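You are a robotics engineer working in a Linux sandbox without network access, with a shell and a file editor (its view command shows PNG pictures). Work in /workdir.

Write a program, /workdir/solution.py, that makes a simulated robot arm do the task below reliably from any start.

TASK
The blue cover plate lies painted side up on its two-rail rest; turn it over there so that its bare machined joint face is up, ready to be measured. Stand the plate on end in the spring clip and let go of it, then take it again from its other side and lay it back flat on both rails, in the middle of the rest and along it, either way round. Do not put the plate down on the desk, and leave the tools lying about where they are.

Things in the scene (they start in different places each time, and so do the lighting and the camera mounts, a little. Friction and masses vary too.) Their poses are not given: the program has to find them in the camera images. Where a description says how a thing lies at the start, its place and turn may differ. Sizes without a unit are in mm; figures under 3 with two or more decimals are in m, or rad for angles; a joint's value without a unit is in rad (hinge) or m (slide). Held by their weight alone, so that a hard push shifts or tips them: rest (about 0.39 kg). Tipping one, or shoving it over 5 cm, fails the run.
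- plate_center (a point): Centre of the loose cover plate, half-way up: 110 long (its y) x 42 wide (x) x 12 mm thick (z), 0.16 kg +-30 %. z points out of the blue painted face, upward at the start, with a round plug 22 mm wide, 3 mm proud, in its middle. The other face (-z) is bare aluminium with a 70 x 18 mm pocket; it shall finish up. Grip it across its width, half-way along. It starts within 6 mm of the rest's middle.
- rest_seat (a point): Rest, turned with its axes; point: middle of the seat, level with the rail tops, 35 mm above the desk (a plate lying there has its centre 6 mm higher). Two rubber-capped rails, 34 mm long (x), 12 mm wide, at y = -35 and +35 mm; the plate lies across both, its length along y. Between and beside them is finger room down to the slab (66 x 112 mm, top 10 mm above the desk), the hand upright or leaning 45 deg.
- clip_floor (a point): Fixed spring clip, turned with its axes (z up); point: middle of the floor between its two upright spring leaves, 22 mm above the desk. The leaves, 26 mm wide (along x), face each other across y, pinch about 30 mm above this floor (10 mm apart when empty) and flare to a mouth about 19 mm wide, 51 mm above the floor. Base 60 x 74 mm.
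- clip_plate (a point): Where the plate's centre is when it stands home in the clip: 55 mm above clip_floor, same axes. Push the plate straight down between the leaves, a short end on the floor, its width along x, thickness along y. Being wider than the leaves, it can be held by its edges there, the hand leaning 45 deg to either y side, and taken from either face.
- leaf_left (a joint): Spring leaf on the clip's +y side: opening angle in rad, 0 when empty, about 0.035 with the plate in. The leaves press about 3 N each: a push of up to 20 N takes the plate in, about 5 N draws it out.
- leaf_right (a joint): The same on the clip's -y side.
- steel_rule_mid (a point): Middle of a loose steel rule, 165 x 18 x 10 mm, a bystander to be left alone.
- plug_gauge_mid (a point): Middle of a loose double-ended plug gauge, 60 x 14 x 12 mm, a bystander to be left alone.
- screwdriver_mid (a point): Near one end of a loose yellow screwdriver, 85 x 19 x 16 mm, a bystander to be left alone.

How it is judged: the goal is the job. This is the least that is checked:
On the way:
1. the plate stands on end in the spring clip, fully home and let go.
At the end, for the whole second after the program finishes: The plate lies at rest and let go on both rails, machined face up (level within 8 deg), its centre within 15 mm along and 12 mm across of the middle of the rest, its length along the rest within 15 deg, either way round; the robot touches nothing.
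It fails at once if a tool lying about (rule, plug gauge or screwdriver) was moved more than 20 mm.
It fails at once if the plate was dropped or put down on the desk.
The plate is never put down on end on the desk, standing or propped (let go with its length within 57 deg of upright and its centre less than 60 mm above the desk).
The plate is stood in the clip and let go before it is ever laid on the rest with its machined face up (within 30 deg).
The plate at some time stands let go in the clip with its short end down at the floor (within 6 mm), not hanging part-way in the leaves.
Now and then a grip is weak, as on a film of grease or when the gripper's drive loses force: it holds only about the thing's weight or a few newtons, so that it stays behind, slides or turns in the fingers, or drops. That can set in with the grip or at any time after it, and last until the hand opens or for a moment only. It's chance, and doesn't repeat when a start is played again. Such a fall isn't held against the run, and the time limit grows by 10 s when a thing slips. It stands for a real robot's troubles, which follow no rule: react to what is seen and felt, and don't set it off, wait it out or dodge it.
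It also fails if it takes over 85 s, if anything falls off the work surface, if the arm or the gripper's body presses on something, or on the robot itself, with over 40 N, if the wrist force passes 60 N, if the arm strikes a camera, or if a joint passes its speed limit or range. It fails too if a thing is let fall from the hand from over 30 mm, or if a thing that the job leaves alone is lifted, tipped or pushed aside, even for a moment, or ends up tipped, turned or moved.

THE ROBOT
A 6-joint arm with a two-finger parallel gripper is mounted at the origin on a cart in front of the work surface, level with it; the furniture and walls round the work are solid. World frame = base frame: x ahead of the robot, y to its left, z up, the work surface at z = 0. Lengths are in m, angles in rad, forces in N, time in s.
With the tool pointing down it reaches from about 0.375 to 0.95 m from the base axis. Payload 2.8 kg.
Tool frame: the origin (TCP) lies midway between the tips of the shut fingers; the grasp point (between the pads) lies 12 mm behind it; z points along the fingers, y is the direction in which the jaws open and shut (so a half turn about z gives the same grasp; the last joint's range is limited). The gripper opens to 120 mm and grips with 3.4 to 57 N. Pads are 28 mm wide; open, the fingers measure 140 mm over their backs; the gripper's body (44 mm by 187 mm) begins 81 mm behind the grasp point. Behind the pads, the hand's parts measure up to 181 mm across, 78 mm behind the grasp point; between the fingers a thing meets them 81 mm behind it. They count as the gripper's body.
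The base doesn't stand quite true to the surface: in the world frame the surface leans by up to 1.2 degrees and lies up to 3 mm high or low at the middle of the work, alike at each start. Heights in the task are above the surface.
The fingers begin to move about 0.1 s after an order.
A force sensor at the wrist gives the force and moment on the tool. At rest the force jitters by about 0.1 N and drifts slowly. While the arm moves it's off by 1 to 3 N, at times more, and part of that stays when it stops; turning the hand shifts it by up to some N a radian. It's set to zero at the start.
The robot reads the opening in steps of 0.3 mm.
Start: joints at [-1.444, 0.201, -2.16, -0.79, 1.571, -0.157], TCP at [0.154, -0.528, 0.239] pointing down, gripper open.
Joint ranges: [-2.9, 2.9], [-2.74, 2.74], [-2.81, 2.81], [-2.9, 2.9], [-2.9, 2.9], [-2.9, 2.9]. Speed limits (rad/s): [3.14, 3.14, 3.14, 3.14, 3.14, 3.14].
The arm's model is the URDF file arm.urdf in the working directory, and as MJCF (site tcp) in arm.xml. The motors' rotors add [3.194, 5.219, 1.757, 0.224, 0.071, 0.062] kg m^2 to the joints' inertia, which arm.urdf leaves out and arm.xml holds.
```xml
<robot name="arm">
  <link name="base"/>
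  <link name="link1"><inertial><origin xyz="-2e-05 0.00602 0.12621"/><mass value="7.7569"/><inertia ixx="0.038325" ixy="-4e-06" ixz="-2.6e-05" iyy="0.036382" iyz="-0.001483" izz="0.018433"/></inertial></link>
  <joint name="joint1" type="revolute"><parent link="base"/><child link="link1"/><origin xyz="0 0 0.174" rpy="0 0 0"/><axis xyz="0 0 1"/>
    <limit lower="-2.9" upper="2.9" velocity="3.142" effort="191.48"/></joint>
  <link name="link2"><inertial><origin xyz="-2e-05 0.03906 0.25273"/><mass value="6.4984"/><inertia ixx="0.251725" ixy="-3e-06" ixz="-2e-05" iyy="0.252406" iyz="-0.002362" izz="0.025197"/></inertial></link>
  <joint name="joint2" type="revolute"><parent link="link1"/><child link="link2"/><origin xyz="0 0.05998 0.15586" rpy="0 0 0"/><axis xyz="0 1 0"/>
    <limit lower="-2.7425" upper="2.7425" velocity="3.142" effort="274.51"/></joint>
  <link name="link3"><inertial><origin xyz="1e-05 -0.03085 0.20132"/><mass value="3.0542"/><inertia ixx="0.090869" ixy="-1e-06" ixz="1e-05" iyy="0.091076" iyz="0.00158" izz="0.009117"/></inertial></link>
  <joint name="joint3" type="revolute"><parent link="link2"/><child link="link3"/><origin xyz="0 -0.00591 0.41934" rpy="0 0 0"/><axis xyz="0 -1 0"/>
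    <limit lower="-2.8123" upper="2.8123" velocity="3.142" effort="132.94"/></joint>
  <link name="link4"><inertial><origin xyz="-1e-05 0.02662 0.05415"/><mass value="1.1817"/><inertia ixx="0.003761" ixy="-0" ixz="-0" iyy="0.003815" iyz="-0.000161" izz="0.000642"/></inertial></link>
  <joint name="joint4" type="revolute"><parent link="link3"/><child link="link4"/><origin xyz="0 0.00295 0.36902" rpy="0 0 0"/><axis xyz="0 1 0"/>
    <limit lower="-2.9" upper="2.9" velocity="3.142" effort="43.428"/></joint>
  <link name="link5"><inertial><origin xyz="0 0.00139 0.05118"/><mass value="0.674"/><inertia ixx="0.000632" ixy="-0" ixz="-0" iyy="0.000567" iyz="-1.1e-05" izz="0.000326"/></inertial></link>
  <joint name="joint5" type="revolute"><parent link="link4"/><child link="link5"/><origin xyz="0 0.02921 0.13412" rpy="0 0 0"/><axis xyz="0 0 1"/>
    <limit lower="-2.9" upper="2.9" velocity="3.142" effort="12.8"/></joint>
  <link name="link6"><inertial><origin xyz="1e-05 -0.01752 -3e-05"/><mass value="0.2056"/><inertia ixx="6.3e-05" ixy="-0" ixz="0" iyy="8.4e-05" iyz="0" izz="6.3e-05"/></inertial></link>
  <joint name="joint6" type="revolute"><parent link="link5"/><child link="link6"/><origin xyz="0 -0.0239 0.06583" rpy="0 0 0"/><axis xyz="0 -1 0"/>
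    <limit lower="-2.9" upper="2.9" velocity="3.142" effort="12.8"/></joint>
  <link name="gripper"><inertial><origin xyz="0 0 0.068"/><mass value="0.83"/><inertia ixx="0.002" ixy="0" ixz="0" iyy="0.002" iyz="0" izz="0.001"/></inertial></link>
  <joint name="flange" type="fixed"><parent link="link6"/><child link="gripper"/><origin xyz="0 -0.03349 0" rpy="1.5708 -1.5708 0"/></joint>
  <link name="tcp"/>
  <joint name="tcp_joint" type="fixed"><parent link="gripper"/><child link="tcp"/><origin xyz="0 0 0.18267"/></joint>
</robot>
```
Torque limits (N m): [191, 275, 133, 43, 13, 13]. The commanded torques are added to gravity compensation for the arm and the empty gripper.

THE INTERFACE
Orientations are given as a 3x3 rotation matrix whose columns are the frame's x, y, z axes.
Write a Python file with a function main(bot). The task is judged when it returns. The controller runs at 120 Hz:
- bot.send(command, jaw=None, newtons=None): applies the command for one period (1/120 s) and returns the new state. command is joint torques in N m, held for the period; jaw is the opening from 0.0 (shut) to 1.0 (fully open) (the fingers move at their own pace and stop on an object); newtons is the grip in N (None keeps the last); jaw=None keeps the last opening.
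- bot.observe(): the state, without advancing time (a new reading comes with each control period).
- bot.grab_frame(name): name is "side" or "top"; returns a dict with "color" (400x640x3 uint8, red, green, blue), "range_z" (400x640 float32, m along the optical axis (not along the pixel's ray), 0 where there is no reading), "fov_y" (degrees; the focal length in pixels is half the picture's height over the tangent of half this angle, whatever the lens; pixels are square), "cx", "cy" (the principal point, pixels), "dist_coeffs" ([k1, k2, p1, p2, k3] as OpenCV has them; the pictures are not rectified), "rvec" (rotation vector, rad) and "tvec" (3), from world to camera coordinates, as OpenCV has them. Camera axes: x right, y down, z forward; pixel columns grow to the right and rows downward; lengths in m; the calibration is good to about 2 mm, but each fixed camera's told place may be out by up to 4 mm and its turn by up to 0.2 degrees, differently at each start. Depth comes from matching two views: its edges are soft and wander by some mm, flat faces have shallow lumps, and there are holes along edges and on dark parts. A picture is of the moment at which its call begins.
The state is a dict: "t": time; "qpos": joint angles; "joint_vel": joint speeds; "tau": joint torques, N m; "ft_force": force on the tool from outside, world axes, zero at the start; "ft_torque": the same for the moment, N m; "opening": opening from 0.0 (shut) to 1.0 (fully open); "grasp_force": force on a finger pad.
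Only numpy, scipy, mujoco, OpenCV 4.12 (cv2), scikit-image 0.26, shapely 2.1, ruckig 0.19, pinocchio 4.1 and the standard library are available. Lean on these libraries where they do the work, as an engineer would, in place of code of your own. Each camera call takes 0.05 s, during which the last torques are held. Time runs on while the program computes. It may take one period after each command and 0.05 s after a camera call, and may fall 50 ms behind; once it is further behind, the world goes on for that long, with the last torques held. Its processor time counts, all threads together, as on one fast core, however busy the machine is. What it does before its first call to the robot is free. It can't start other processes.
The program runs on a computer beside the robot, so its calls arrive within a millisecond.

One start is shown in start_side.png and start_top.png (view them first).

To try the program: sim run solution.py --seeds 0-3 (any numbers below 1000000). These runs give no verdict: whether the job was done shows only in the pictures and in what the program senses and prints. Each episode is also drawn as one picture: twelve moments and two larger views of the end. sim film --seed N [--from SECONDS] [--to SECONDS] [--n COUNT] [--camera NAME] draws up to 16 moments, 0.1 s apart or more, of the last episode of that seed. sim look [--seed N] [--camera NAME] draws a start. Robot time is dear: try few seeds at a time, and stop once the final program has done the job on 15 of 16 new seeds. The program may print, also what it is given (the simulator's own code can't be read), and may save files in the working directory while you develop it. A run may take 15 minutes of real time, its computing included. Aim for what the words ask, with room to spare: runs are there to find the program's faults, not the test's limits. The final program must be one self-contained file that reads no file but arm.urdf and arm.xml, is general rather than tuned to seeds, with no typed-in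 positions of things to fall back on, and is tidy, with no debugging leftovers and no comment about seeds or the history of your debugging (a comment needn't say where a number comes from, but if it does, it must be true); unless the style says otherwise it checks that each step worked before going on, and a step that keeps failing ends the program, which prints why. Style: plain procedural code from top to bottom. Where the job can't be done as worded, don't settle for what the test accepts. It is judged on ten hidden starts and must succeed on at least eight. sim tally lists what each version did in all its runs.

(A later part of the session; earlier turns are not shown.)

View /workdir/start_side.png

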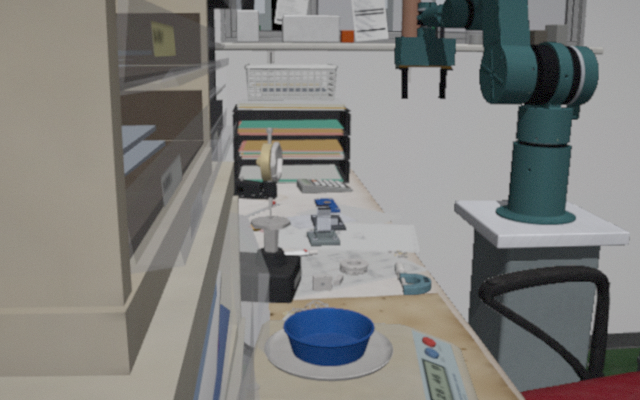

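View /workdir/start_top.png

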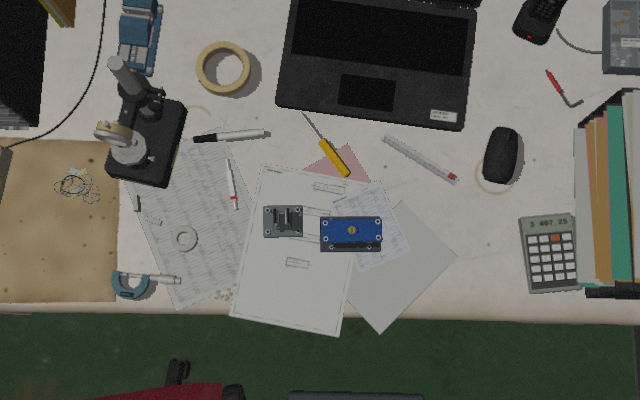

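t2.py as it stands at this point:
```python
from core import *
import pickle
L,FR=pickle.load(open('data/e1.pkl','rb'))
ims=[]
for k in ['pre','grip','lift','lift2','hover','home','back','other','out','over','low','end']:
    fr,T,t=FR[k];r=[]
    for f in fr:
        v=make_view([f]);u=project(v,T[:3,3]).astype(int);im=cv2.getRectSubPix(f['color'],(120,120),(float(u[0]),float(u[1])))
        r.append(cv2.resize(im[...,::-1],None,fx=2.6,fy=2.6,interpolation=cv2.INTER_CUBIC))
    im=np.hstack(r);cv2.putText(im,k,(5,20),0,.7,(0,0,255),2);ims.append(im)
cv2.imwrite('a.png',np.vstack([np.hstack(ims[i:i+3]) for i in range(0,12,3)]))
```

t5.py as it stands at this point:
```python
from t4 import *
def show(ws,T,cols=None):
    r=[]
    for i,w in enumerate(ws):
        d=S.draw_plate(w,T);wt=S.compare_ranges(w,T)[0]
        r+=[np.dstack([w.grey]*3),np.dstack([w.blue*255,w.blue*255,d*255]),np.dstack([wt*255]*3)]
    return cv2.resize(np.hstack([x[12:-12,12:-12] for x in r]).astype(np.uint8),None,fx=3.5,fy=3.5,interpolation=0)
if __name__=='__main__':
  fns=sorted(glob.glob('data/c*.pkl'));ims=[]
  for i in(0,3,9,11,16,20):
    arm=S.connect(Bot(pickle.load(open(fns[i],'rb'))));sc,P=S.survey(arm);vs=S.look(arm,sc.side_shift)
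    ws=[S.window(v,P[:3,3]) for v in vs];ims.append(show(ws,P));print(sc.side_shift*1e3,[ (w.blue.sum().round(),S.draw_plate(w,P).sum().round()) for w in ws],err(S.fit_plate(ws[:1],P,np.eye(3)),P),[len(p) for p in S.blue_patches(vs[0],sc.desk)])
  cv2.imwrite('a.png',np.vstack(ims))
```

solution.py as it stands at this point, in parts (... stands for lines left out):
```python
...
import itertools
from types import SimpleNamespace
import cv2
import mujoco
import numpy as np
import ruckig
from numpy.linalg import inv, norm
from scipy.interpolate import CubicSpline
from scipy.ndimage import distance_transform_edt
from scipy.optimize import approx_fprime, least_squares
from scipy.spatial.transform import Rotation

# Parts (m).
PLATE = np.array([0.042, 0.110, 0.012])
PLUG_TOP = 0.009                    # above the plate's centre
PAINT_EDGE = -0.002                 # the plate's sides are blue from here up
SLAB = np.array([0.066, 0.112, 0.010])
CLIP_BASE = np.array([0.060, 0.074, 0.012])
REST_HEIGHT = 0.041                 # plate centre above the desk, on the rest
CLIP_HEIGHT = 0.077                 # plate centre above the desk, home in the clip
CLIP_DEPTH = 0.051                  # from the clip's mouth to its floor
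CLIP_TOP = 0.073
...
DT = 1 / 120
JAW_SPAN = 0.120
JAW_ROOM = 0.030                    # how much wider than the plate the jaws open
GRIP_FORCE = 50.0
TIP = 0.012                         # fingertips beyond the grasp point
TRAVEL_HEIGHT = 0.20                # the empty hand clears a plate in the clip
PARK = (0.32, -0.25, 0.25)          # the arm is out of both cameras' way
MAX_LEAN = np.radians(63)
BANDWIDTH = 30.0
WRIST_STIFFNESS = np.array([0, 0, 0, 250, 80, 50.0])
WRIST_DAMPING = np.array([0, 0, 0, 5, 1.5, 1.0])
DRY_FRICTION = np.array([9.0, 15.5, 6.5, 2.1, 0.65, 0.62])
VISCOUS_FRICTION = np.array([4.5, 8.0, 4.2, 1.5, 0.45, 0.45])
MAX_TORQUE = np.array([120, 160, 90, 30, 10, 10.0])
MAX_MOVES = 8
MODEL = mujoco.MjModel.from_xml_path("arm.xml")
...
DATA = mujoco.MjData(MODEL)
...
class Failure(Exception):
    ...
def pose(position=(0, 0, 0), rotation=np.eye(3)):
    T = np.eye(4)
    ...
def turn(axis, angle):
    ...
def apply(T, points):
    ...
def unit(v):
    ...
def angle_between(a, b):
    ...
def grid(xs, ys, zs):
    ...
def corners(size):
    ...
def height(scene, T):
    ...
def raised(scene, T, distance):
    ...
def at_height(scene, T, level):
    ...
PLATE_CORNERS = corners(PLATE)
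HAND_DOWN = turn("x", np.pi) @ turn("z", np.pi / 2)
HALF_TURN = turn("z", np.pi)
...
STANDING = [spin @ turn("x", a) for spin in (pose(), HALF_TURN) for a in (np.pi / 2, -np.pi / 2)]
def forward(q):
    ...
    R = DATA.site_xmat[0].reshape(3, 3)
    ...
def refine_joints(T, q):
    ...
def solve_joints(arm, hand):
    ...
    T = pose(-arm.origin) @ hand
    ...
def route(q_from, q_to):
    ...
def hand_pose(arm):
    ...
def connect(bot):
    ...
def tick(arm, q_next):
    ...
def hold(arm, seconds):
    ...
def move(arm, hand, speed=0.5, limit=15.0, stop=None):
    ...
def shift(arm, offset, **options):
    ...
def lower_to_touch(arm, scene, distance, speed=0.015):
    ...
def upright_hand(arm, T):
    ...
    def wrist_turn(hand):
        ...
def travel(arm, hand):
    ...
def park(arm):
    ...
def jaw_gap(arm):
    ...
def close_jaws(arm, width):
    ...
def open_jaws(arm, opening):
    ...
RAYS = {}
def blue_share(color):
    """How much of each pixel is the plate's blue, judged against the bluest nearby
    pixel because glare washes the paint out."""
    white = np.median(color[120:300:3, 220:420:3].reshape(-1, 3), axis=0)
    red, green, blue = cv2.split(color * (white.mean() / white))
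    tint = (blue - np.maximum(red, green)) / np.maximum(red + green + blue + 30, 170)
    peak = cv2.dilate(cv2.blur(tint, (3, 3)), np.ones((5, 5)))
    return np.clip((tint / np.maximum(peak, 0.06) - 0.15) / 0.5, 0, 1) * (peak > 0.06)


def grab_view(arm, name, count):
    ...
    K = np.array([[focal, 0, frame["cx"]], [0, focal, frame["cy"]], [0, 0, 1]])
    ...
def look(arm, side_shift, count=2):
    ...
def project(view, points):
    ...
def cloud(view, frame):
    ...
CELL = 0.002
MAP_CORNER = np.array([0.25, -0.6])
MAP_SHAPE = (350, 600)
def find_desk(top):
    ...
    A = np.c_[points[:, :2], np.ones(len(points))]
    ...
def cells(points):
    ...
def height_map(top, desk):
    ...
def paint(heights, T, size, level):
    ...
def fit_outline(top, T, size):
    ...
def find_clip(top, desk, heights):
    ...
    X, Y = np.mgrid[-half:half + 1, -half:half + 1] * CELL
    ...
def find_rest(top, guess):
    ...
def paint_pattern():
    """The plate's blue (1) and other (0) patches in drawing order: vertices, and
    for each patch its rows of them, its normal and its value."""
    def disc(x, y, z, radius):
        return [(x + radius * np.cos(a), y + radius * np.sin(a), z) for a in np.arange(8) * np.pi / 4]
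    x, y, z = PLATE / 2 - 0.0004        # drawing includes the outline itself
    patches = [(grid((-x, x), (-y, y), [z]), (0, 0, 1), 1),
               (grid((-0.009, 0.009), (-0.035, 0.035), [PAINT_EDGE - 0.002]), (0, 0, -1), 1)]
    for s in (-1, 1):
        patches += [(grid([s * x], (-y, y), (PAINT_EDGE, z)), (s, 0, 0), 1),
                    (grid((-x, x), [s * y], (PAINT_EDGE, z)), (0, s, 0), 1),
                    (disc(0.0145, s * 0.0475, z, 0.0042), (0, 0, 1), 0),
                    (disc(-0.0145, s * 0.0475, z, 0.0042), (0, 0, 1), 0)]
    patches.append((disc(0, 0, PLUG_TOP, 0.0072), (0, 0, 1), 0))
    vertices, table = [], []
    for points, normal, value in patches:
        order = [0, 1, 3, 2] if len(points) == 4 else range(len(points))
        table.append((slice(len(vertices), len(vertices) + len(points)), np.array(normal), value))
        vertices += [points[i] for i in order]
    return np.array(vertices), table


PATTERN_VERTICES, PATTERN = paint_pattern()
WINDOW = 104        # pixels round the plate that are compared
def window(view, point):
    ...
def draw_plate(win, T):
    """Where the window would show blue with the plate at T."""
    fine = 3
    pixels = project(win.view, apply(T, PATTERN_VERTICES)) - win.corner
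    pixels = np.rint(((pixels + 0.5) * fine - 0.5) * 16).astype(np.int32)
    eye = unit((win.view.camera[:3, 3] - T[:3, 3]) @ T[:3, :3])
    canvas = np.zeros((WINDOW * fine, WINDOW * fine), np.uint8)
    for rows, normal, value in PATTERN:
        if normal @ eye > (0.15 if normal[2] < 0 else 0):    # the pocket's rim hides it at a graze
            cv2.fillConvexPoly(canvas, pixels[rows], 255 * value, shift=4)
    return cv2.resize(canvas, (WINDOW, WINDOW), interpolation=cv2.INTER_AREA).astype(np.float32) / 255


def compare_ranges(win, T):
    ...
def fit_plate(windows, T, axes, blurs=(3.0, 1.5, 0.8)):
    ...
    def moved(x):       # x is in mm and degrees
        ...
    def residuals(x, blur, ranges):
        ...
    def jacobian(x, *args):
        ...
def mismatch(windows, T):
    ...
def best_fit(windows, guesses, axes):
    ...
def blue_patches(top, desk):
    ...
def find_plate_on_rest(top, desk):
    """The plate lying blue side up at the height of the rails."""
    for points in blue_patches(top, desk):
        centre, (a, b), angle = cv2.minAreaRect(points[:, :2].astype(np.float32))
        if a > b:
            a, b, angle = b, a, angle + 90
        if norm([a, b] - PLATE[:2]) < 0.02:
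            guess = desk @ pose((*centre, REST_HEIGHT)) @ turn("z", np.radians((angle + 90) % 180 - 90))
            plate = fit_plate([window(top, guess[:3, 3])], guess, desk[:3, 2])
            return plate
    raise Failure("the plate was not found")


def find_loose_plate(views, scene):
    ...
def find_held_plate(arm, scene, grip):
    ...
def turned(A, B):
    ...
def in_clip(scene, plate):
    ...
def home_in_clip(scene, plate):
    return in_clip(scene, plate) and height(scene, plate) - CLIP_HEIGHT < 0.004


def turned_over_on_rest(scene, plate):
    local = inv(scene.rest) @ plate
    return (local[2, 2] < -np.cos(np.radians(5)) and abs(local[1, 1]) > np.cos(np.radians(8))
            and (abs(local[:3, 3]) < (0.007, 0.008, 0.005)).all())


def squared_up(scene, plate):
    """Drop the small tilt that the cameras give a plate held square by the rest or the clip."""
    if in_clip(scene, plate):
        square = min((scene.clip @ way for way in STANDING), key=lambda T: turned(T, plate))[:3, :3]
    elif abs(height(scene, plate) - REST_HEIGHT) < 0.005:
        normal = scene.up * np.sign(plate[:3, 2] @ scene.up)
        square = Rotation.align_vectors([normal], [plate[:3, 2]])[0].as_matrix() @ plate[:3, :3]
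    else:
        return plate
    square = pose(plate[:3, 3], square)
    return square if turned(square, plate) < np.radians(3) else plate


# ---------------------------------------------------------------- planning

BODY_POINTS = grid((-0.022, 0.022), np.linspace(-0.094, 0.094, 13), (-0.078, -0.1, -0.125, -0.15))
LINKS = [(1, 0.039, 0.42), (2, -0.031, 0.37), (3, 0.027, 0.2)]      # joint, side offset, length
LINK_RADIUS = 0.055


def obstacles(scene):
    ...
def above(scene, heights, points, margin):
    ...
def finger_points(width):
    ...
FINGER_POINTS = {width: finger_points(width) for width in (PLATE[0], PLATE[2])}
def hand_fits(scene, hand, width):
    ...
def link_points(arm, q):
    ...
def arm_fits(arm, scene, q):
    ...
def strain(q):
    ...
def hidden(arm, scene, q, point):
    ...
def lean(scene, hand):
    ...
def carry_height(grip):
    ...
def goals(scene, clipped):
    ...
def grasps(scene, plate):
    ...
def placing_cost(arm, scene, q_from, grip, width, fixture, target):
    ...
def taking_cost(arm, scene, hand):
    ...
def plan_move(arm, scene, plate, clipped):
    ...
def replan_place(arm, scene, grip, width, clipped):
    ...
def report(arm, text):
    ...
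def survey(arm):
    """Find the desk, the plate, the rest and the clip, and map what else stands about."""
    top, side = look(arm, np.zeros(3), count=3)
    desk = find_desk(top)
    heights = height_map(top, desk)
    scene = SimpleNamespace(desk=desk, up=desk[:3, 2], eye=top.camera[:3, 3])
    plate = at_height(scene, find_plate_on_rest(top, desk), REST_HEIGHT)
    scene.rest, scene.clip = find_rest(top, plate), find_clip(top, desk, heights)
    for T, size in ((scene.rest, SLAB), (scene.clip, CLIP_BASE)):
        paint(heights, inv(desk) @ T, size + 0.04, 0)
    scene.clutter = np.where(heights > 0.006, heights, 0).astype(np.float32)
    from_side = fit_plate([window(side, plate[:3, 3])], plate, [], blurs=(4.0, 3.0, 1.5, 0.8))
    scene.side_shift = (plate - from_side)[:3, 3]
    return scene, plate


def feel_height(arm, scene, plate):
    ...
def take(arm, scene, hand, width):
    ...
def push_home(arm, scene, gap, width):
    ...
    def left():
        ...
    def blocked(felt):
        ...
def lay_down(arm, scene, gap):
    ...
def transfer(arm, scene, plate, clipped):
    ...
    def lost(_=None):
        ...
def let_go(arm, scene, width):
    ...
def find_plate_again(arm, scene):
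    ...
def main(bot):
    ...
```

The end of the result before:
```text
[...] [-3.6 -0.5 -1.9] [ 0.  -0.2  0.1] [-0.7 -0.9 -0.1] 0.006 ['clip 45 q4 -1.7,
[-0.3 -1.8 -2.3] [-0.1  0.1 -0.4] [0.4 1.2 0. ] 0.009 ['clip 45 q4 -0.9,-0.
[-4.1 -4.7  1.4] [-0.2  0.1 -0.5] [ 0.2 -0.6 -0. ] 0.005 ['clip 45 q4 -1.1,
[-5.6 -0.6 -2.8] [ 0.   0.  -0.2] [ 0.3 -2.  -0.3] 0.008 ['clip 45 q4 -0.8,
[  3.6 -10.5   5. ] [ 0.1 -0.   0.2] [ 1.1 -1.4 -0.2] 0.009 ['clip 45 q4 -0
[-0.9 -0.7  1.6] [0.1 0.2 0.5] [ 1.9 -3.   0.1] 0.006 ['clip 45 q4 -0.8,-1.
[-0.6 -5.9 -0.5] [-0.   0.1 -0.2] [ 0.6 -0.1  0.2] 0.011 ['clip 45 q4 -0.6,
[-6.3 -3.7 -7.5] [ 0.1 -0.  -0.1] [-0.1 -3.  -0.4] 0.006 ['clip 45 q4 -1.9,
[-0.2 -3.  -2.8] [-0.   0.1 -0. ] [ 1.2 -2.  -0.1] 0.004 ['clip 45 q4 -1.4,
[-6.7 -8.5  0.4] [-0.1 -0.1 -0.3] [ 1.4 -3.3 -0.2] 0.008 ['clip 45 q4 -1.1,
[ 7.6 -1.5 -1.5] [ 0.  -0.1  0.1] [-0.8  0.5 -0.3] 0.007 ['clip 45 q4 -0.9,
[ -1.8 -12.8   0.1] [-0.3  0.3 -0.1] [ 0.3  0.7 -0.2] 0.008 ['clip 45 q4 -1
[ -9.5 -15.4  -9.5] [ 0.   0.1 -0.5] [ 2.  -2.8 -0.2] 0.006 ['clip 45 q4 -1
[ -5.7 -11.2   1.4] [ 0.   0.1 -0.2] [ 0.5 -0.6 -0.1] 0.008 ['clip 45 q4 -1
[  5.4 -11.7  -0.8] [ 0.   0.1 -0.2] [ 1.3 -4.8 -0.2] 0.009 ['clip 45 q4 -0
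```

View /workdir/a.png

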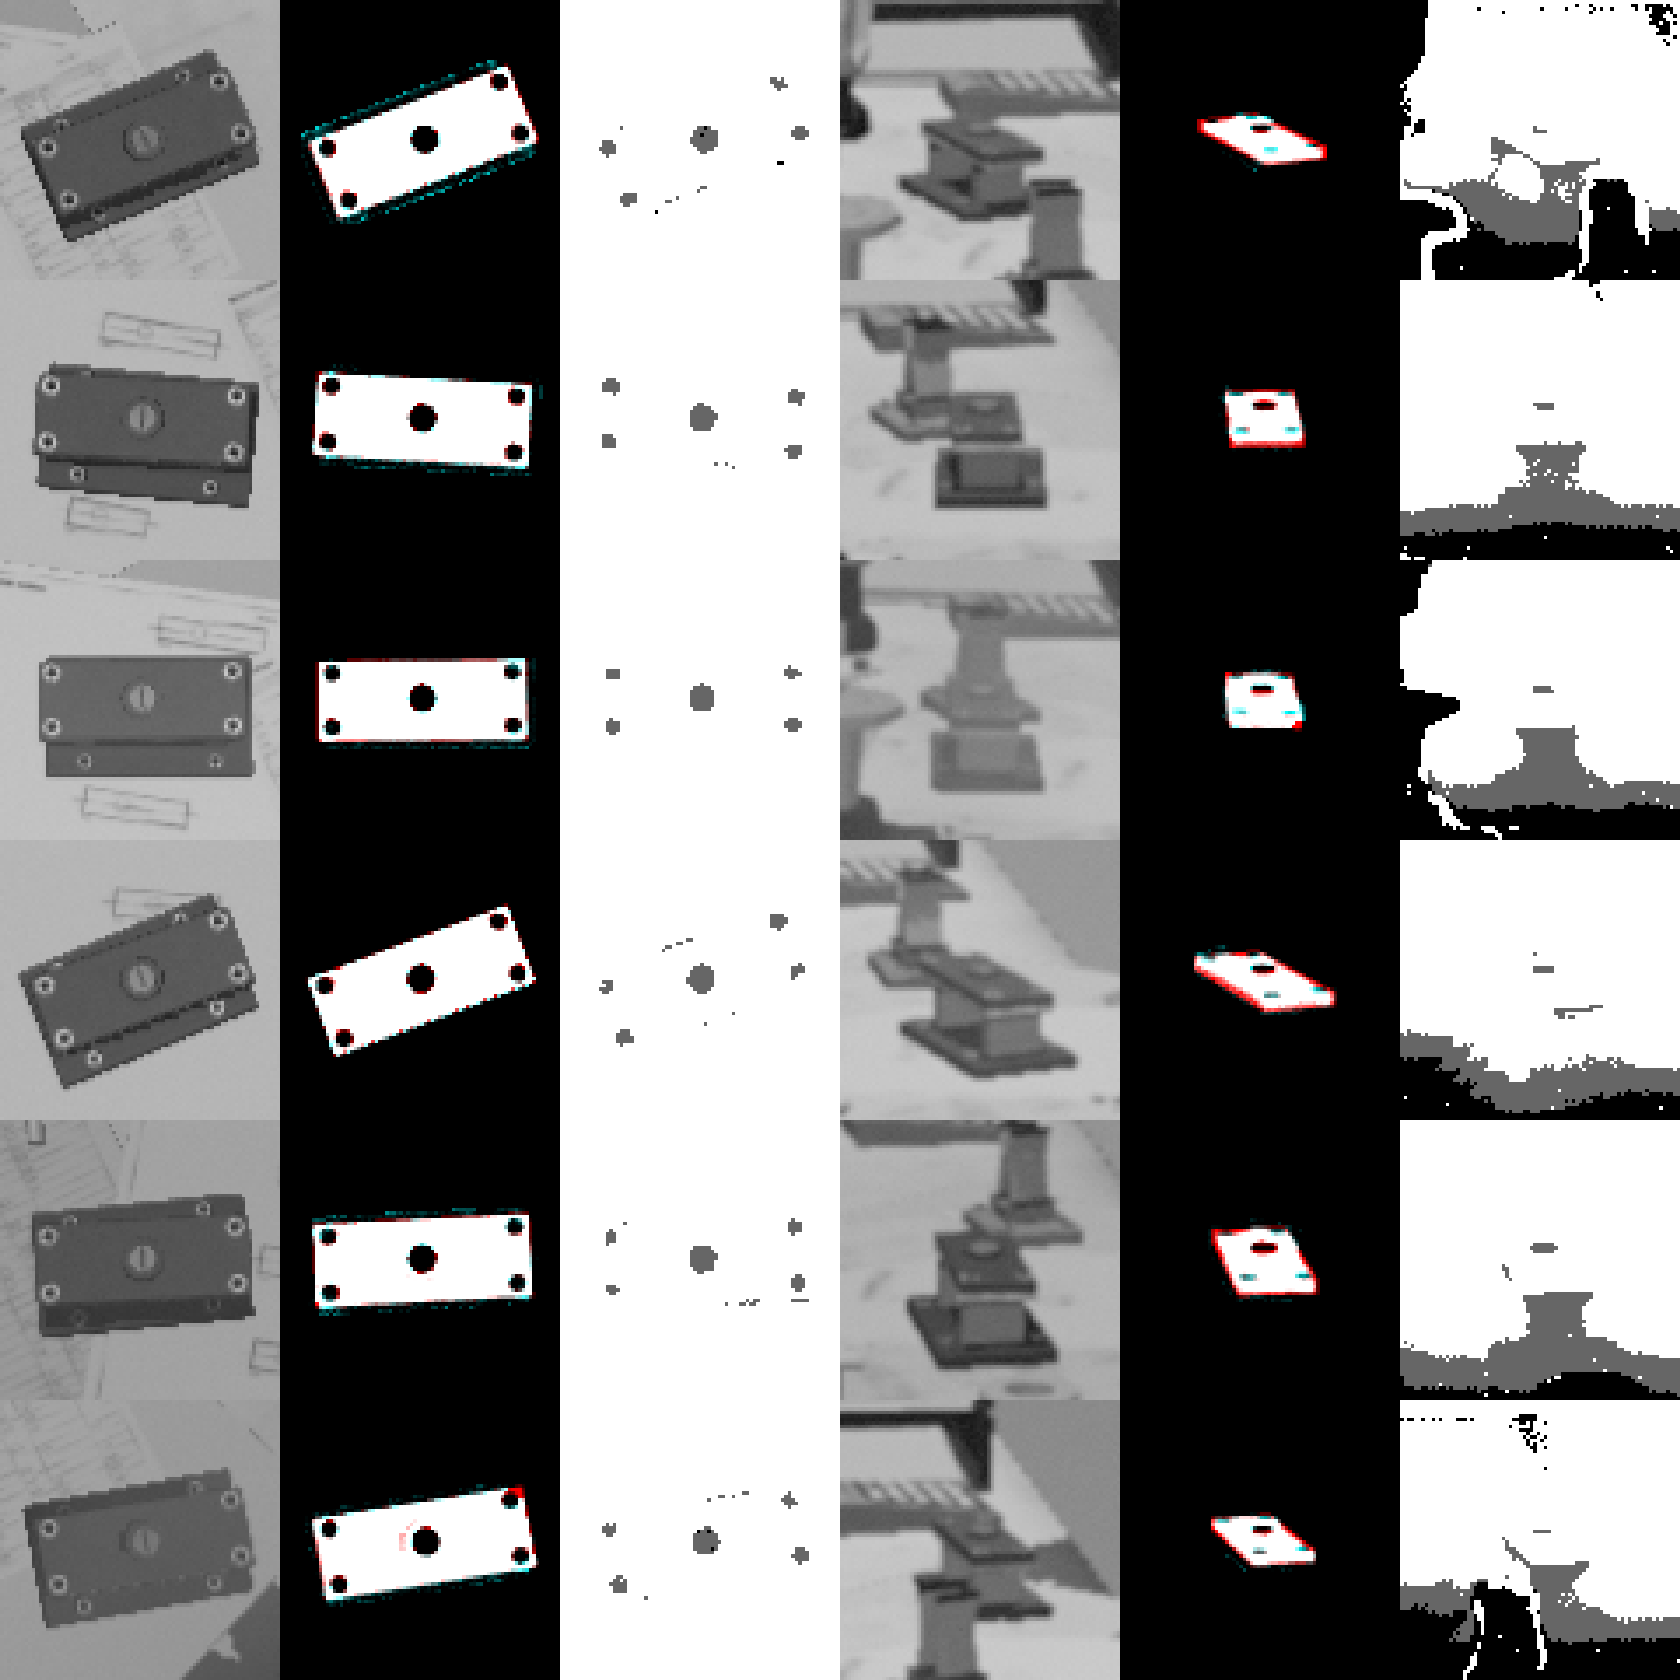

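```bash
cd /workdir; python - <<'E'
s=open('solution.py').read()
s=s.replace('''    peak = cv2.dilate(cv2.blur(tint, (3, 3)), np.ones((5, 5)))
    return np.clip((tint / np.maximum(peak, 0.06) - 0.15) / 0.5, 0, 1) * (peak > 0.06)
''','''    smooth = cv2.blur(tint, (3, 3))
    peak = np.maximum(cv2.dilate(smooth, np.ones((7, 7))), 0.06)
    return np.clip((tint / peak - 0.12) / 0.45, 0, 1) * (cv2.dilate(smooth, np.ones((3, 3))) > 0.06)
''')
s=s.replace('''    scene.side_shift = (plate - from_side)[:3, 3]
''','''    error, sight = (plate - from_side)[:3, 3], unit((plate - side.camera)[:3, 3])
    scene.side_shift = error - sight * (error @ sight)
''')
s=s.replace("30 * gaps","45 * gaps")
a=s.index("def squared_up");b=s.index("# ---------------------------------------------------------------- planning")
s=s[:a]+'''def squared_up(scene, plate):
    """Drop the small errors in tilt and height of a plate that the clip, the rest or the desk holds square."""
    if in_clip(scene, plate):
        square = min((scene.clip @ way for way in STANDING), key=lambda T: turned(T, plate))
        return pose(plate[:3, 3], square[:3, :3]) if turned(square, plate) < np.radians(4) else plate
    blue_up = plate[:3, 2] @ scene.up > 0
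    normal = scene.up if blue_up else -scene.up
    level = abs(plate[:3, 1] @ scene.up) < 0.06 and abs(plate[:3, 0] @ scene.up) < 0.12
    for support in (REST_HEIGHT, PLATE[2] / 2 if blue_up else PLUG_TOP):
        if level and abs(height(scene, plate) - support) < 0.0045:
            rotation = Rotation.align_vectors([normal], [plate[:3, 2]])[0].as_matrix() @ plate[:3, :3]
            return at_height(scene, pose(plate[:3, 3], rotation), support)
    return plate


'''+s[b:]
s=s.replace('''            plate = fit_plate([window(top, guess[:3, 3])], guess, desk[:3, 2])
            return plate
''','''            return fit_plate([window(top, guess[:3, 3])], guess, desk[:3, 2])
''')
open('solution.py','w').write(s)
E
cat > t7.py <<'E'
from t5 import *
L,FR=pickle.load(open('data/e1.pkl','rb'))
arm=S.connect(Bot(pickle.load(open(sorted(glob.glob('data/c*.pkl'))[3],'rb'))));sc,P=S.survey(arm)
_,P1,C1=FR['geo'];H=lambda k:FR[k][1]@S.pose((0,0,-.012))
for pe in(-.003,-.002,-.001,0):
  S.PAINT_EDGE=pe;S.PATTERN_VERTICES,S.PATTERN=S.paint_pattern();ims=[];print(pe)
  g=S.inv(H('grip'))@P;Pc=H('home')@g;g2=S.inv(H('grip2'))@Pc
  for k,gg in[('lift',g),('hover',g),('other',None),('out',g2),('over',g2),('low',g2)]:
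    arm.bot.fr=FR[k][0];vs=S.look(arm,sc.side_shift,1);E=Pc if gg is None else H(k)@gg;ws=[S.window(v,E[:3,3]) for v in vs]
    F=S.fit_plate(ws,E,H(k)[:3,1]) if gg is not None else S.find_loose_plate(vs,sc)
    print(k,*err(F,E),round(S.mismatch(ws,F),3),err(S.fit_plate(ws,E,[]),E)[0]);ims.append(show(ws,F))
  if pe==-.002: cv2.imwrite('a.png',np.vstack(ims))
E
OMP_NUM_THREADS=1 python t7.py
```

View /workdir/a.png

```text
-0.003
lift [ 3.3 -0.3  1.3] [ 0.3 -0.   0. ] 0.011 [ 3.3 -0.4  1.2]
hover [2.2 0.9 2.5] [-1.1 -0.3 -0. ] 0.016 [1.8 1.1 2.5]
other [ 2.5  3.1 -0.6] [-0.2  0.5  0.2] 0.117 [ 2.6  3.1 -0.7]
out [1.6 3.5 1.9] [-0.2 -0.1 -0. ] 0.023 [1.6 3.3 2.1]
over [ 3.6  1.1 -2. ] [ 1.6 -0.1  0. ] 0.064 [ 3.5  1.6 -1.5]
low [ 3.7  1.  -4.1] [ 1.8 -0.1  0. ] 0.016 [ 3.5  0.7 -3. ]
-0.002
lift [ 3.3 -0.2  1. ] [-0.  0. -0.] 0.011 [ 3.3 -0.3  1.2]
hover [1.9 0.5 2.3] [-0.5 -0.1 -0. ] 0.017 [2.1 0.7 2.2]
other [ 2.4  2.8 -0.8] [0.3 0.9 0.9] 0.114 [ 2.8  2.6 -0.8]
out [1.9 3.  1.9] [0.2 0.1 0. ] 0.021 [1.9 2.9 1.9]
over [ 3.6  0.7 -2.1] [ 1.1 -0.1  0. ] 0.056 [ 3.5  1.7 -0.8]
low [ 3.8  1.6 -3.5] [ 2.  -0.1  0. ] 0.021 [ 3.4  1.2 -2.1]
-0.001
lift [ 3.3 -0.3  0.6] [-0.7  0.  -0. ] 0.012 [ 3.3 -0.2  0.5]
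hover [2.3 0.2 2.4] [-0.1 -0.  -0. ] 0.015 [2.5 0.2 2.4]
other [ 2.8  2.4 -1. ] [0.7 0.9 2.9] 0.111 [ 2.6  1.9 -0.7]
out [2.2 2.7 1.9] [0.9 0.3 0. ] 0.024 [2.  2.3 1.8]
over [ 3.6  0.9 -1.5] [ 0.8 -0.   0. ] 0.024 [ 3.5  1.7 -0.4]
low [ 3.7  0.1 -3.4] [ 1.9 -0.1  0. ] 0.021 [ 3.7  1.1 -2. ]
0
lift [ 3.3 -0.4  0.4] [-1.2  0.1 -0. ] 0.013 [ 3.4 -0.1 -0. ]
hover [ 2.4 -0.2  2.1] [0.4 0.1 0. ] 0.018 [ 2.4 -0.4  2.1]
other [ 2.9  2.  -0.8] [1.  0.7 2.8] 0.109 [ 3.   1.4 -0.7]
out [2.  2.3 1.8] [1.1 0.3 0. ] 0.024 [1.9 1.7 1.5]
over [ 3.8  0.9 -1.6] [ 1.5 -0.1  0. ] 0.052 [3.6 1.5 0.3]
low [ 3.8  0.6 -2.6] [ 1.6 -0.1  0. ] 0.028 [ 3.7  2.  -1.1]
```

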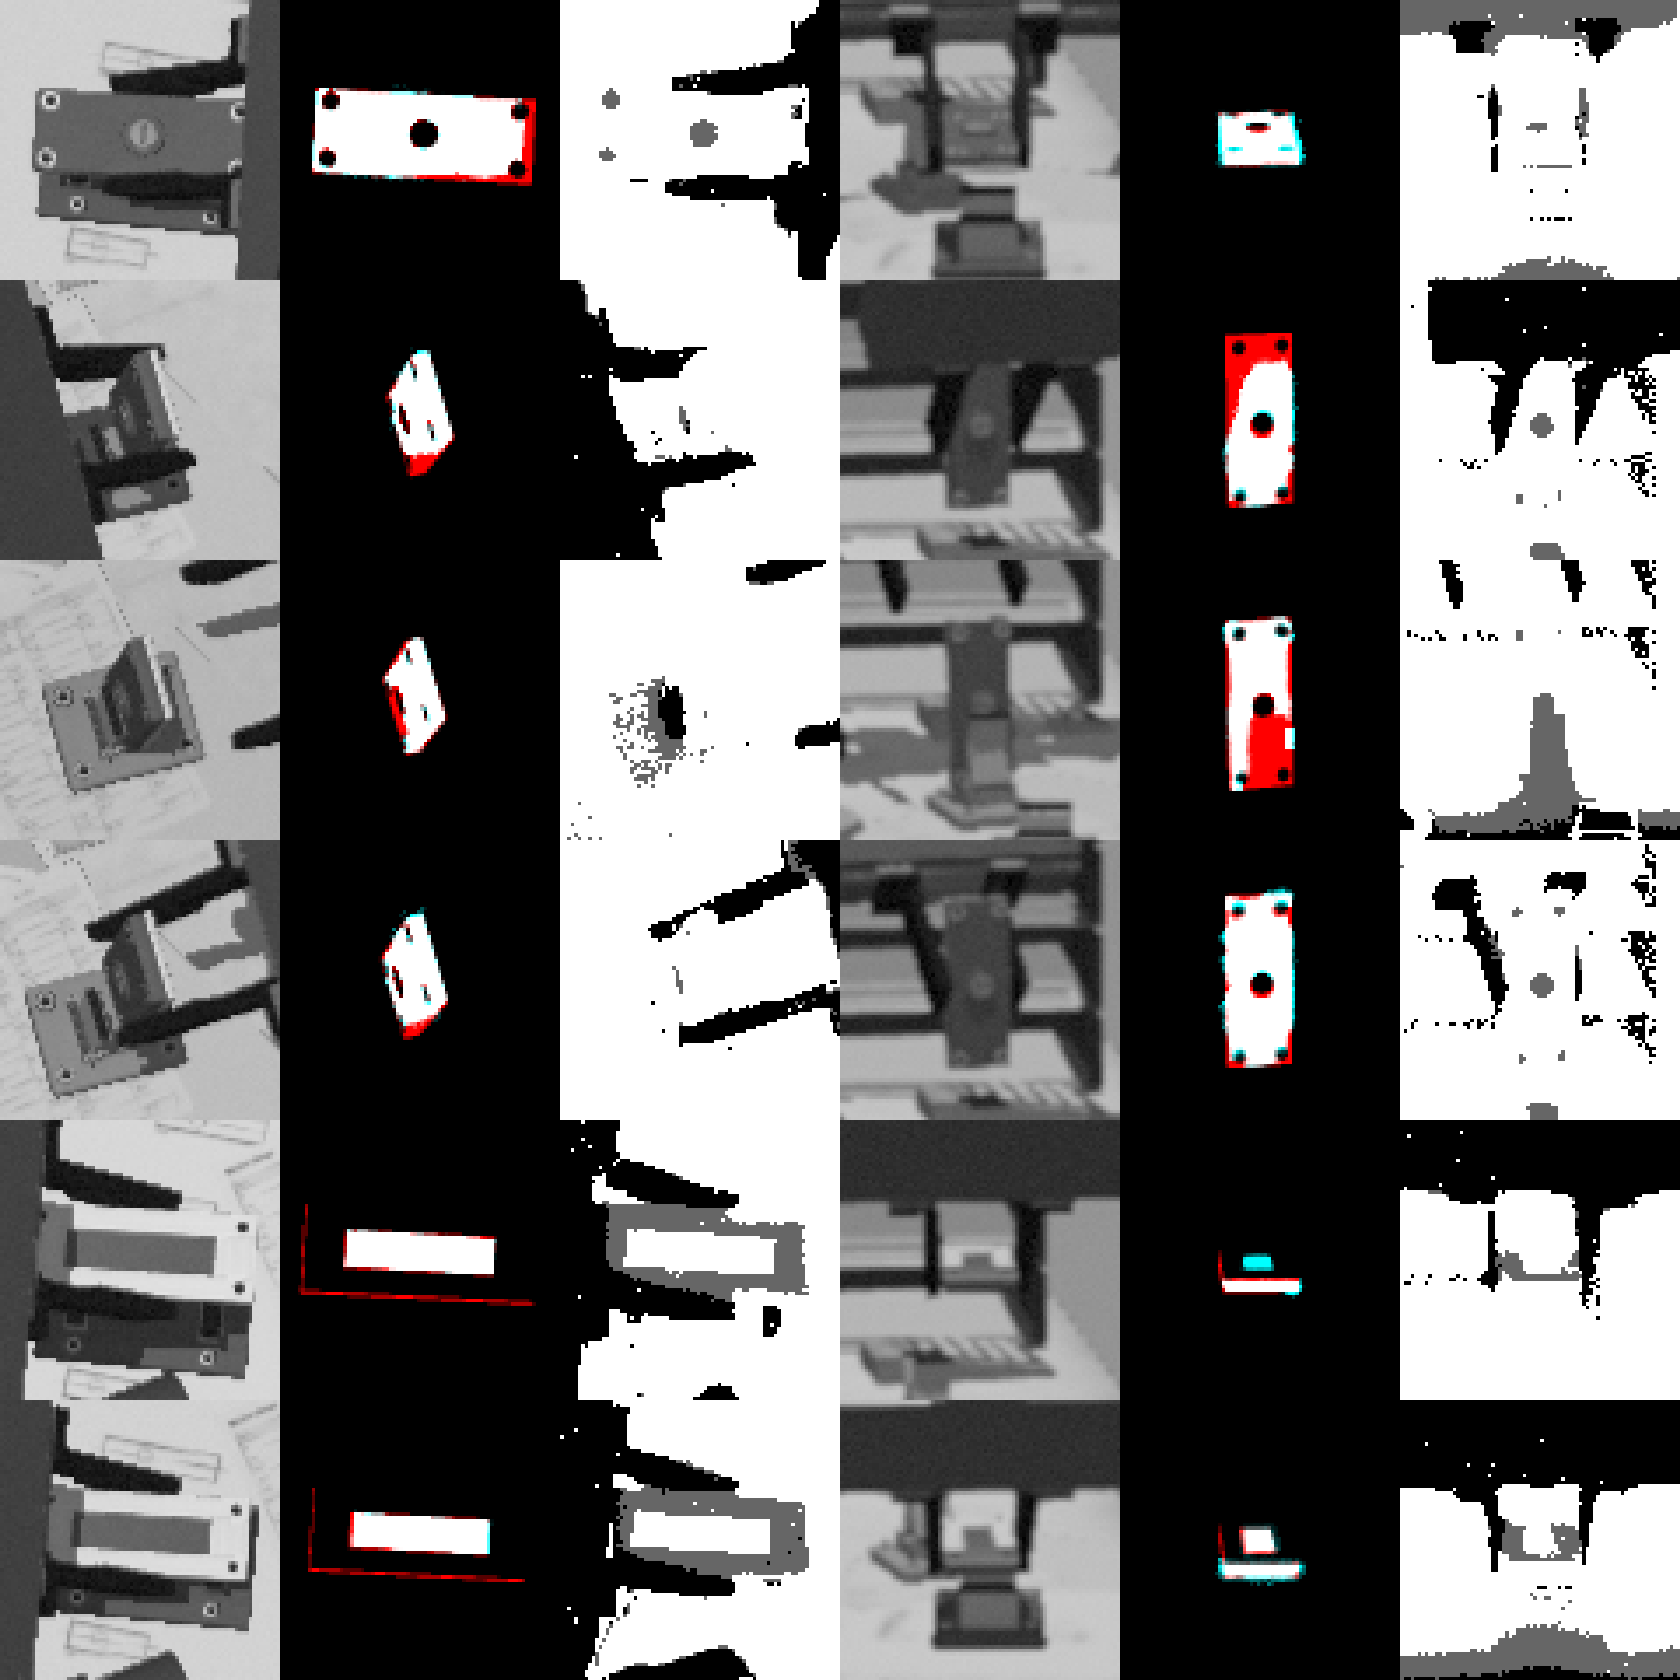

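```bash
cd /workdir; python - <<'E'
s=open('solution.py').read()
s=s.replace("PAINT_EDGE = -0.002 ","PAINT_EDGE = -0.0015")
s=s.replace('''    patches = [(grid((-x, x), (-y, y), [z]), (0, 0, 1), 1),
               (grid((-0.009, 0.009), (-0.035, 0.035), [PAINT_EDGE - 0.002]), (0, 0, -1), 1)]
''','''    pocket = (-0.009, 0.009), (-0.035, 0.035)
    patches = [(grid(*pocket, [-z]), (0, 0, 0), 0),         # the pocket's rim, which is not drawn
               (grid(*pocket, [PAINT_EDGE]), (0, 0, -1), 1),
               (grid((-x, x), (-y, y), [z]), (0, 0, 1), 1)]
''')
a=s.index("    pixels = np.rint(((pixels + 0.5)");b=s.index("    return cv2.resize(canvas")
s=s[:a]+'''    pixels = (((pixels + 0.5) * fine - 0.5) * 16).astype(np.float32)
    eye = (win.view.camera[:3, 3] - T[:3, 3]) @ T[:3, :3]
    canvas = np.zeros((WINDOW * fine, WINDOW * fine), np.uint8)
    for rows, normal, value in PATTERN:
        if normal @ eye > 0:
            outline = pixels[rows]
            if normal[2] < 0:       # the pocket's floor shows through its rim only
                outline = cv2.intersectConvexConvex(outline, pixels[PATTERN[0][0]])[1]
            if outline is not None:
                cv2.fillConvexPoly(canvas, np.rint(outline).astype(np.int32), 255 * value, shift=4)
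'''+s[b:]
s=s.replace("CLIP_HEIGHT < 0.004\n","CLIP_HEIGHT < 0.0045\n")
open('solution.py','w').write(s)
E
cat > wrap.py <<'E'

import pickle,time,traceback
np.set_printoptions(precision=1,suppress=True,linewidth=200)
LOG=[];FRAMES=[];EV=[];G={}
class Spy:
    def __init__(s,b): s.b=b;s.observe=b.observe;s.gf=0
    def grab_frame(s,n):
        f=s.b.grab_frame(n);FRAMES.append((s.b.observe()['t'],n,f));return f
    def send(s,c,j,n):
        j,n=fault(j,n);r=s.b.send(c,j,n);a=G['arm']
        LOG.append(np.r_[r['t'],a.q,r['qpos'],r['joint_vel'],c,r['ft_force'],r['ft_torque'],r['opening'],r['grasp_force'],j]);return r
def fault(j,n): return j,n
def _e(A,B): return f"{(A-B)[:3,3]*1e3} {np.degrees(Rotation.from_matrix(A[:3,:3]@B[:3,:3].T).as_rotvec())}"
_connect=connect
def connect(b): G['arm']=_connect(b);return G['arm']
_fh=find_held_plate
def find_held_plate(arm,scene,grip):
    e=hand_pose(arm)@grip;o=arm.origin.copy();r=_fh(arm,scene,grip);EV.append(('held',arm.state['t'],e,r,hand_pose(arm),grip));print(f"   {arm.state['t']:.1f} held",_e(r,e),'mm',round(G.get('mm',-1),3),'origin',arm.origin*1e3,'gf',round(arm.state['grasp_force']));return r
_mm=mismatch
def mismatch(w,T): G['mm']=_mm(w,T);return G['mm']
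_fl=find_loose_plate
def find_loose_plate(v,scene):
    r=_fl(v,scene);G['scene']=scene;EV.append(('loose',G['arm'].state['t'],r))
    if r is not None:
        L=inv(scene.clip if in_clip(scene,r) else scene.rest)@r;print('   loose',L[:3,3]*1e3,Rotation.from_matrix(L[:3,:3]).as_euler('ZXY' if abs(L[2,1])<.7 else 'XYZ',degrees=True),round(G['mm'],3))
    return r
_ph=push_home
def push_home(arm,scene,gap,width):
    h=height(scene,hand_pose(arm));n=len(LOG);r=_ph(arm,scene,gap,width);L=np.array(LOG[n:]);F=L[:,25:28]-L[5,25:28]
    print('   push left',round((height(scene,hand_pose(arm))-h+gap)*1e3,1),'pinch',abs(F[:int(len(F)*.7)]).max(0),'end',F[-1]);return r
_ld=lay_down
def lay_down(arm,scene,gap):
    h=height(scene,hand_pose(arm));r=_ld(arm,scene,gap);print('   lay left',round((height(scene,hand_pose(arm))-h+gap)*1e3,1),arm.force);return r
_pm=plan_move
def plan_move(arm,scene,plate,clipped):
    G['scene']=scene;r=_pm(arm,scene,plate,clipped);h2=r[3]@inv(plate)@r[0];G['moves']=G.get('moves',0)+1
    print('   plan',r[1],'grip',(inv(plate)@r[0])[:3,3]*1e3,'lean',round(np.degrees(lean(scene,r[0]))),round(np.degrees(lean(scene,h2))),solve_joints(arm,r[0]),solve_joints(arm,h2));return r
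_main=main
def main(bot):
    try: _main(Spy(bot))
    except Exception: print(traceback.format_exc())
    finally:
        L=np.array(LOG);fn=f"data/r{int(time.time()*1000)%10**9}.pkl";sc=G.get('scene')
        held=(L[:,33]==0)&(L[:,31]>.05)&(np.r_[np.diff(L[:,31]),0]==0)&(np.r_[np.zeros(25),L[:-25,33]]==0)
        print('  ',fn,'min gf held',L[held,32].min().round(1) if held.any() else None,'rest moved',_e(sc.rest,G['rest0']) if sc else None)
        pickle.dump((L,FRAMES,EV,{k:v for k,v in vars(sc).items() if k!='maps'} if sc else None),open(fn,'wb'))
_sv=survey
def survey(arm):
    r=_sv(arm);G['rest0']=r[0].rest.copy();G['scene']=r[0];return r
E
cat solution.py wrap.py > dev.py; sim run dev.py --seeds 0-3
```

```text
seed 0: ran (30.84 s, 1.62 s of it while the program computed)
  peaks (forces smoothed over 0.04 s; joint_speed as a share of its limit): {'wrist_N': 19.37, 'joint_speed': 0.58}
  printed:
       plan 0.042 grip [ 0.  0. -0.] lean 45 45 [ 0.4  0.8 -2.1 -0.9  0.9  2.1] [-0.5  0.6 -2.1 -0.5  2.1  0.7]
      5.7 s  taking the plate to the clip
       9.8 held [ 2.4 -0.2  0. ] [-0.   0.1 -0. ] mm 0.007 origin [ 2.8 -0.1  0. ] gf 50
       12.1 held [-0.1  0.1 -2. ] [-0.  -0.1 -0. ] mm 0.057 origin [ 2.4 -0.2  0. ] gf 50
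       push left -1.8 pinch [ 3.7  1.9 11.1] end [-7.4 -0.9 22.3]
       loose [0.9 0.1 0.4] [90.6 -2.6 -0.4] 0.166
     17.3 s  the plate stands home in the clip
       plan 0.042 grip [-0.  0.  0.] lean 45 45 [ 0.1  1.  -2.3 -1.9  0.8  1.4] [-0.3  0.9 -2.4 -1.6  2.4  1.3]
     17.3 s  taking the plate to the rest
       22.2 held [0.8 0.1 1.8] [-0. -0. -0.] mm 0.027 origin [3.1 0.3 0.1] gf 50
       24.8 held [-0.2  1.1  2.8] [ 0.7 -0.2 -0.1] mm 0.039 origin [2.  0.4 0. ] gf 50
       lay left 1.0 [-1.6 -1.7  5.2]
       loose [ 1.5  0.7 -0.9] [-179.3   -0.8 -177.9] 0.025
     29.1 s  done: the plate lies on the rest, machined face up
       data/r221052945.pkl min gf held 50.0 rest moved [ 2.1 -1.   0. ] [ 0.   0.  -0.3]
seed 1: ran (31.62 s, 1.71 s of it while the program computed)
  peaks (forces smoothed over 0.04 s; joint_speed as a share of its limit): {'wrist_N': 16.5, 'joint_speed': 0.57}
  printed:
       plan 0.042 grip [0. 0. 0.] lean 45 45 [ 0.1  1.1 -2.3 -2.   0.8  1.3] [-0.   0.8 -2.3 -1.4  2.4  1.4]
      5.8 s  taking the plate to the clip
       9.9 held [-1.8  0.6  1.4] [ 0. -0.  0.] mm 0.016 origin [-1.5 -0.5  4.5] gf 50
       12.3 held [-2.3  4.2 -7.2] [ 0. -0. -0.] mm 0.038 origin [-3.4 -0.7  4.5] gf 50
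       push left -1.1 pinch [2.7 3.  9.5] end [-2.9 -5.9 20.4]
       loose [ 1.4 -0.1  0.6] [89.8 -2.9  0.1] 0.147
     17.9 s  the plate stands home in the clip
       plan 0.042 grip [0. 0. 0.] lean 45 45 [ 0.5  0.7 -2.  -0.7  0.9  2.2] [-0.4  0.7 -2.  -0.5  2.1  0.6]
     17.9 s  taking the plate to the rest
       23.2 held [ 1.5  0.8 -1.4] [ 0.  -0.1  0. ] mm 0.015 origin [-3.1  3.7  4.5] gf 50
       25.8 held [-1.2  3.1  1.3] [-0. -0.  0.] mm 0.028 origin [-3.   3.7  4.5] gf 50
       lay left 0.6 [-2.2 -1.   8.2]
       loose [ 0.9 -0.3 -0.4] [ -2.   -0.8 177.4] 0.03
     29.9 s  done: the plate lies on the rest, machined face up
       data/r221054204.pkl min gf held 49.9 rest moved [0.4 0.2 0. ] [ 0.   0.  -0.1]
seed 2: ran (42.18 s, 2.14 s of it while the program computed)
  peaks (forces smoothed over 0.04 s; joint_speed as a share of its limit): {'wrist_N': 19.9, 'joint_speed': 0.56}
  printed:
       plan 0.042 grip [ 0. -0.  0.] lean 45 45 [ 0.4  0.7 -2.2 -1.   0.9  2.2] [-0.4  0.7 -2.3 -1.1  2.3  1.1]
      6.0 s  taking the plate to the clip
       10.2 held [3.1 0.  0.8] [-0.1  0.   0. ] mm 0.008 origin [ 3.1 -0.2  2.8] gf 50
       12.5 held [ 0.5  1.1 -1.5] [ 0. -0. -0.] mm 0.028 origin [ 3.3 -0.2  2.8] gf 50
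       push left -0.8 pinch [ 2.8  2.  10.9] end [-5.  -2.3 21.2]
       loose [0.8 1.2 8.3] [90.6  0.8  0.3] 0.143
       plan 0.042 grip [0. 0. 0.] lean 22 22 [-0.3  0.6 -2.4 -1.4  2.  -1.8] [-0.3  0.6 -2.4 -1.4  2.  -1.8]
     17.7 s  taking the plate to the clip
       23.4 held [ 0.2 -1.2 -5.7] [-0.  -0.1  0. ] mm 0.031 origin [3.2 0.9 2.8] gf 50
     23.4 s  the plate slipped on lifting
       push left 2.0 pinch [2.6 1.8 9.5] end [-6.3 -1.7 25.7]
       loose [0.2 0.6 1.6] [90.7 -0.5  0.4] 0.135
     28.2 s  the plate stands home in the clip
       plan 0.042 grip [ 0.  0. -0.] lean 52 38 [ 0.2  0.7 -2.1 -0.9  0.7 -1.1] [-0.2  0.9 -2.6 -1.8  2.2 -1.8]
     28.2 s  taking the plate to the rest
       33.3 held [ 0.7  0.1 -2.6] [-0.  -0.1  0. ] mm 0.014 origin [3.2 0.9 2.8] gf 50
       36.1 held [-0.2  3.8  1.8] [ 0. -0.  0.] mm 0.016 origin [2.9 0.9 2.8] gf 50
       lay left 1.9 [-2.2 -1.4  5.2]
       loose [ 0.8  0.3 -1.1] [ 179.    -0.9 -177.9] 0.03
     40.5 s  done: the plate lies on the rest, machined face up
       data/r221066809.pkl min gf held 37.0 rest moved [ 2.3 -0.3  0. ] [ 0.   0.  -0.2]
seed 3: ran (31.92 s, 1.73 s of it while the program computed)
  peaks (forces smoothed over 0.04 s; joint_speed as a share of its limit): {'wrist_N': 16.87, 'joint_speed': 0.57}
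  printed:
       plan 0.042 grip [-0.  0.  0.] lean 45 45 [ 0.1  1.1 -2.4 -2.   0.8  1.4] [-0.1  0.8 -2.4 -1.7  2.4  1.5]
      6.0 s  taking the plate to the clip
       10.1 held [-1.   0.1  0.3] [-0.2 -0.  -0. ] mm 0.061 origin [-1.1 -0.2  7.6] gf 50
       12.5 held [ 0.2 -3.1 -0.4] [ 0. -0.  0.] mm 0.017 origin [-0.8 -0.2  7.6] gf 50
       push left -1.9 pinch [ 2.9  1.8 10.9] end [-3.5 -3.6 20.8]
       loose [ 1.   0.9 -1.6] [89.7 -0.3  0.1] 0.127
     18.2 s  the plate stands home in the clip
       plan 0.042 grip [-0.  0.  0.] lean 45 45 [ 0.5  0.7 -2.  -0.6  0.9  2.3] [-0.5  0.7 -2.2 -0.7  2.2  0.7]
     18.2 s  taking the plate to the rest
       23.5 held [-0.4  0.3  1.9] [ 0.  -0.1  0. ] mm 0.008 origin [-1.8 -3.2  7.6] gf 50
       26.1 held [ 1.3 -1.1  0.6] [-0. -0. -0.] mm 0.018 origin [-0.9 -3.1  7.6] gf 50
       lay left -0.2 [-1.5  0.5  3.4]
       loose [ 0.8 -0.5 -1.1] [ -0.4  -0.5 176.9] 0.035
     30.1 s  done: the plate lies on the rest, machined face up
       data/r221053295.pkl min gf held 50.0 rest moved [0.6 0.2 0. ] [ 0.   0.  -0.2]
seed 0 drawn, picture: /workdir/pics/film_37_0.png
seed 1 drawn, picture: /workdir/pics/film_37_1.png
seed 2 drawn, picture: /workdir/pics/film_37_2.png
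seed 3 drawn, picture: /workdir/pics/film_37_3.png
4 run
```

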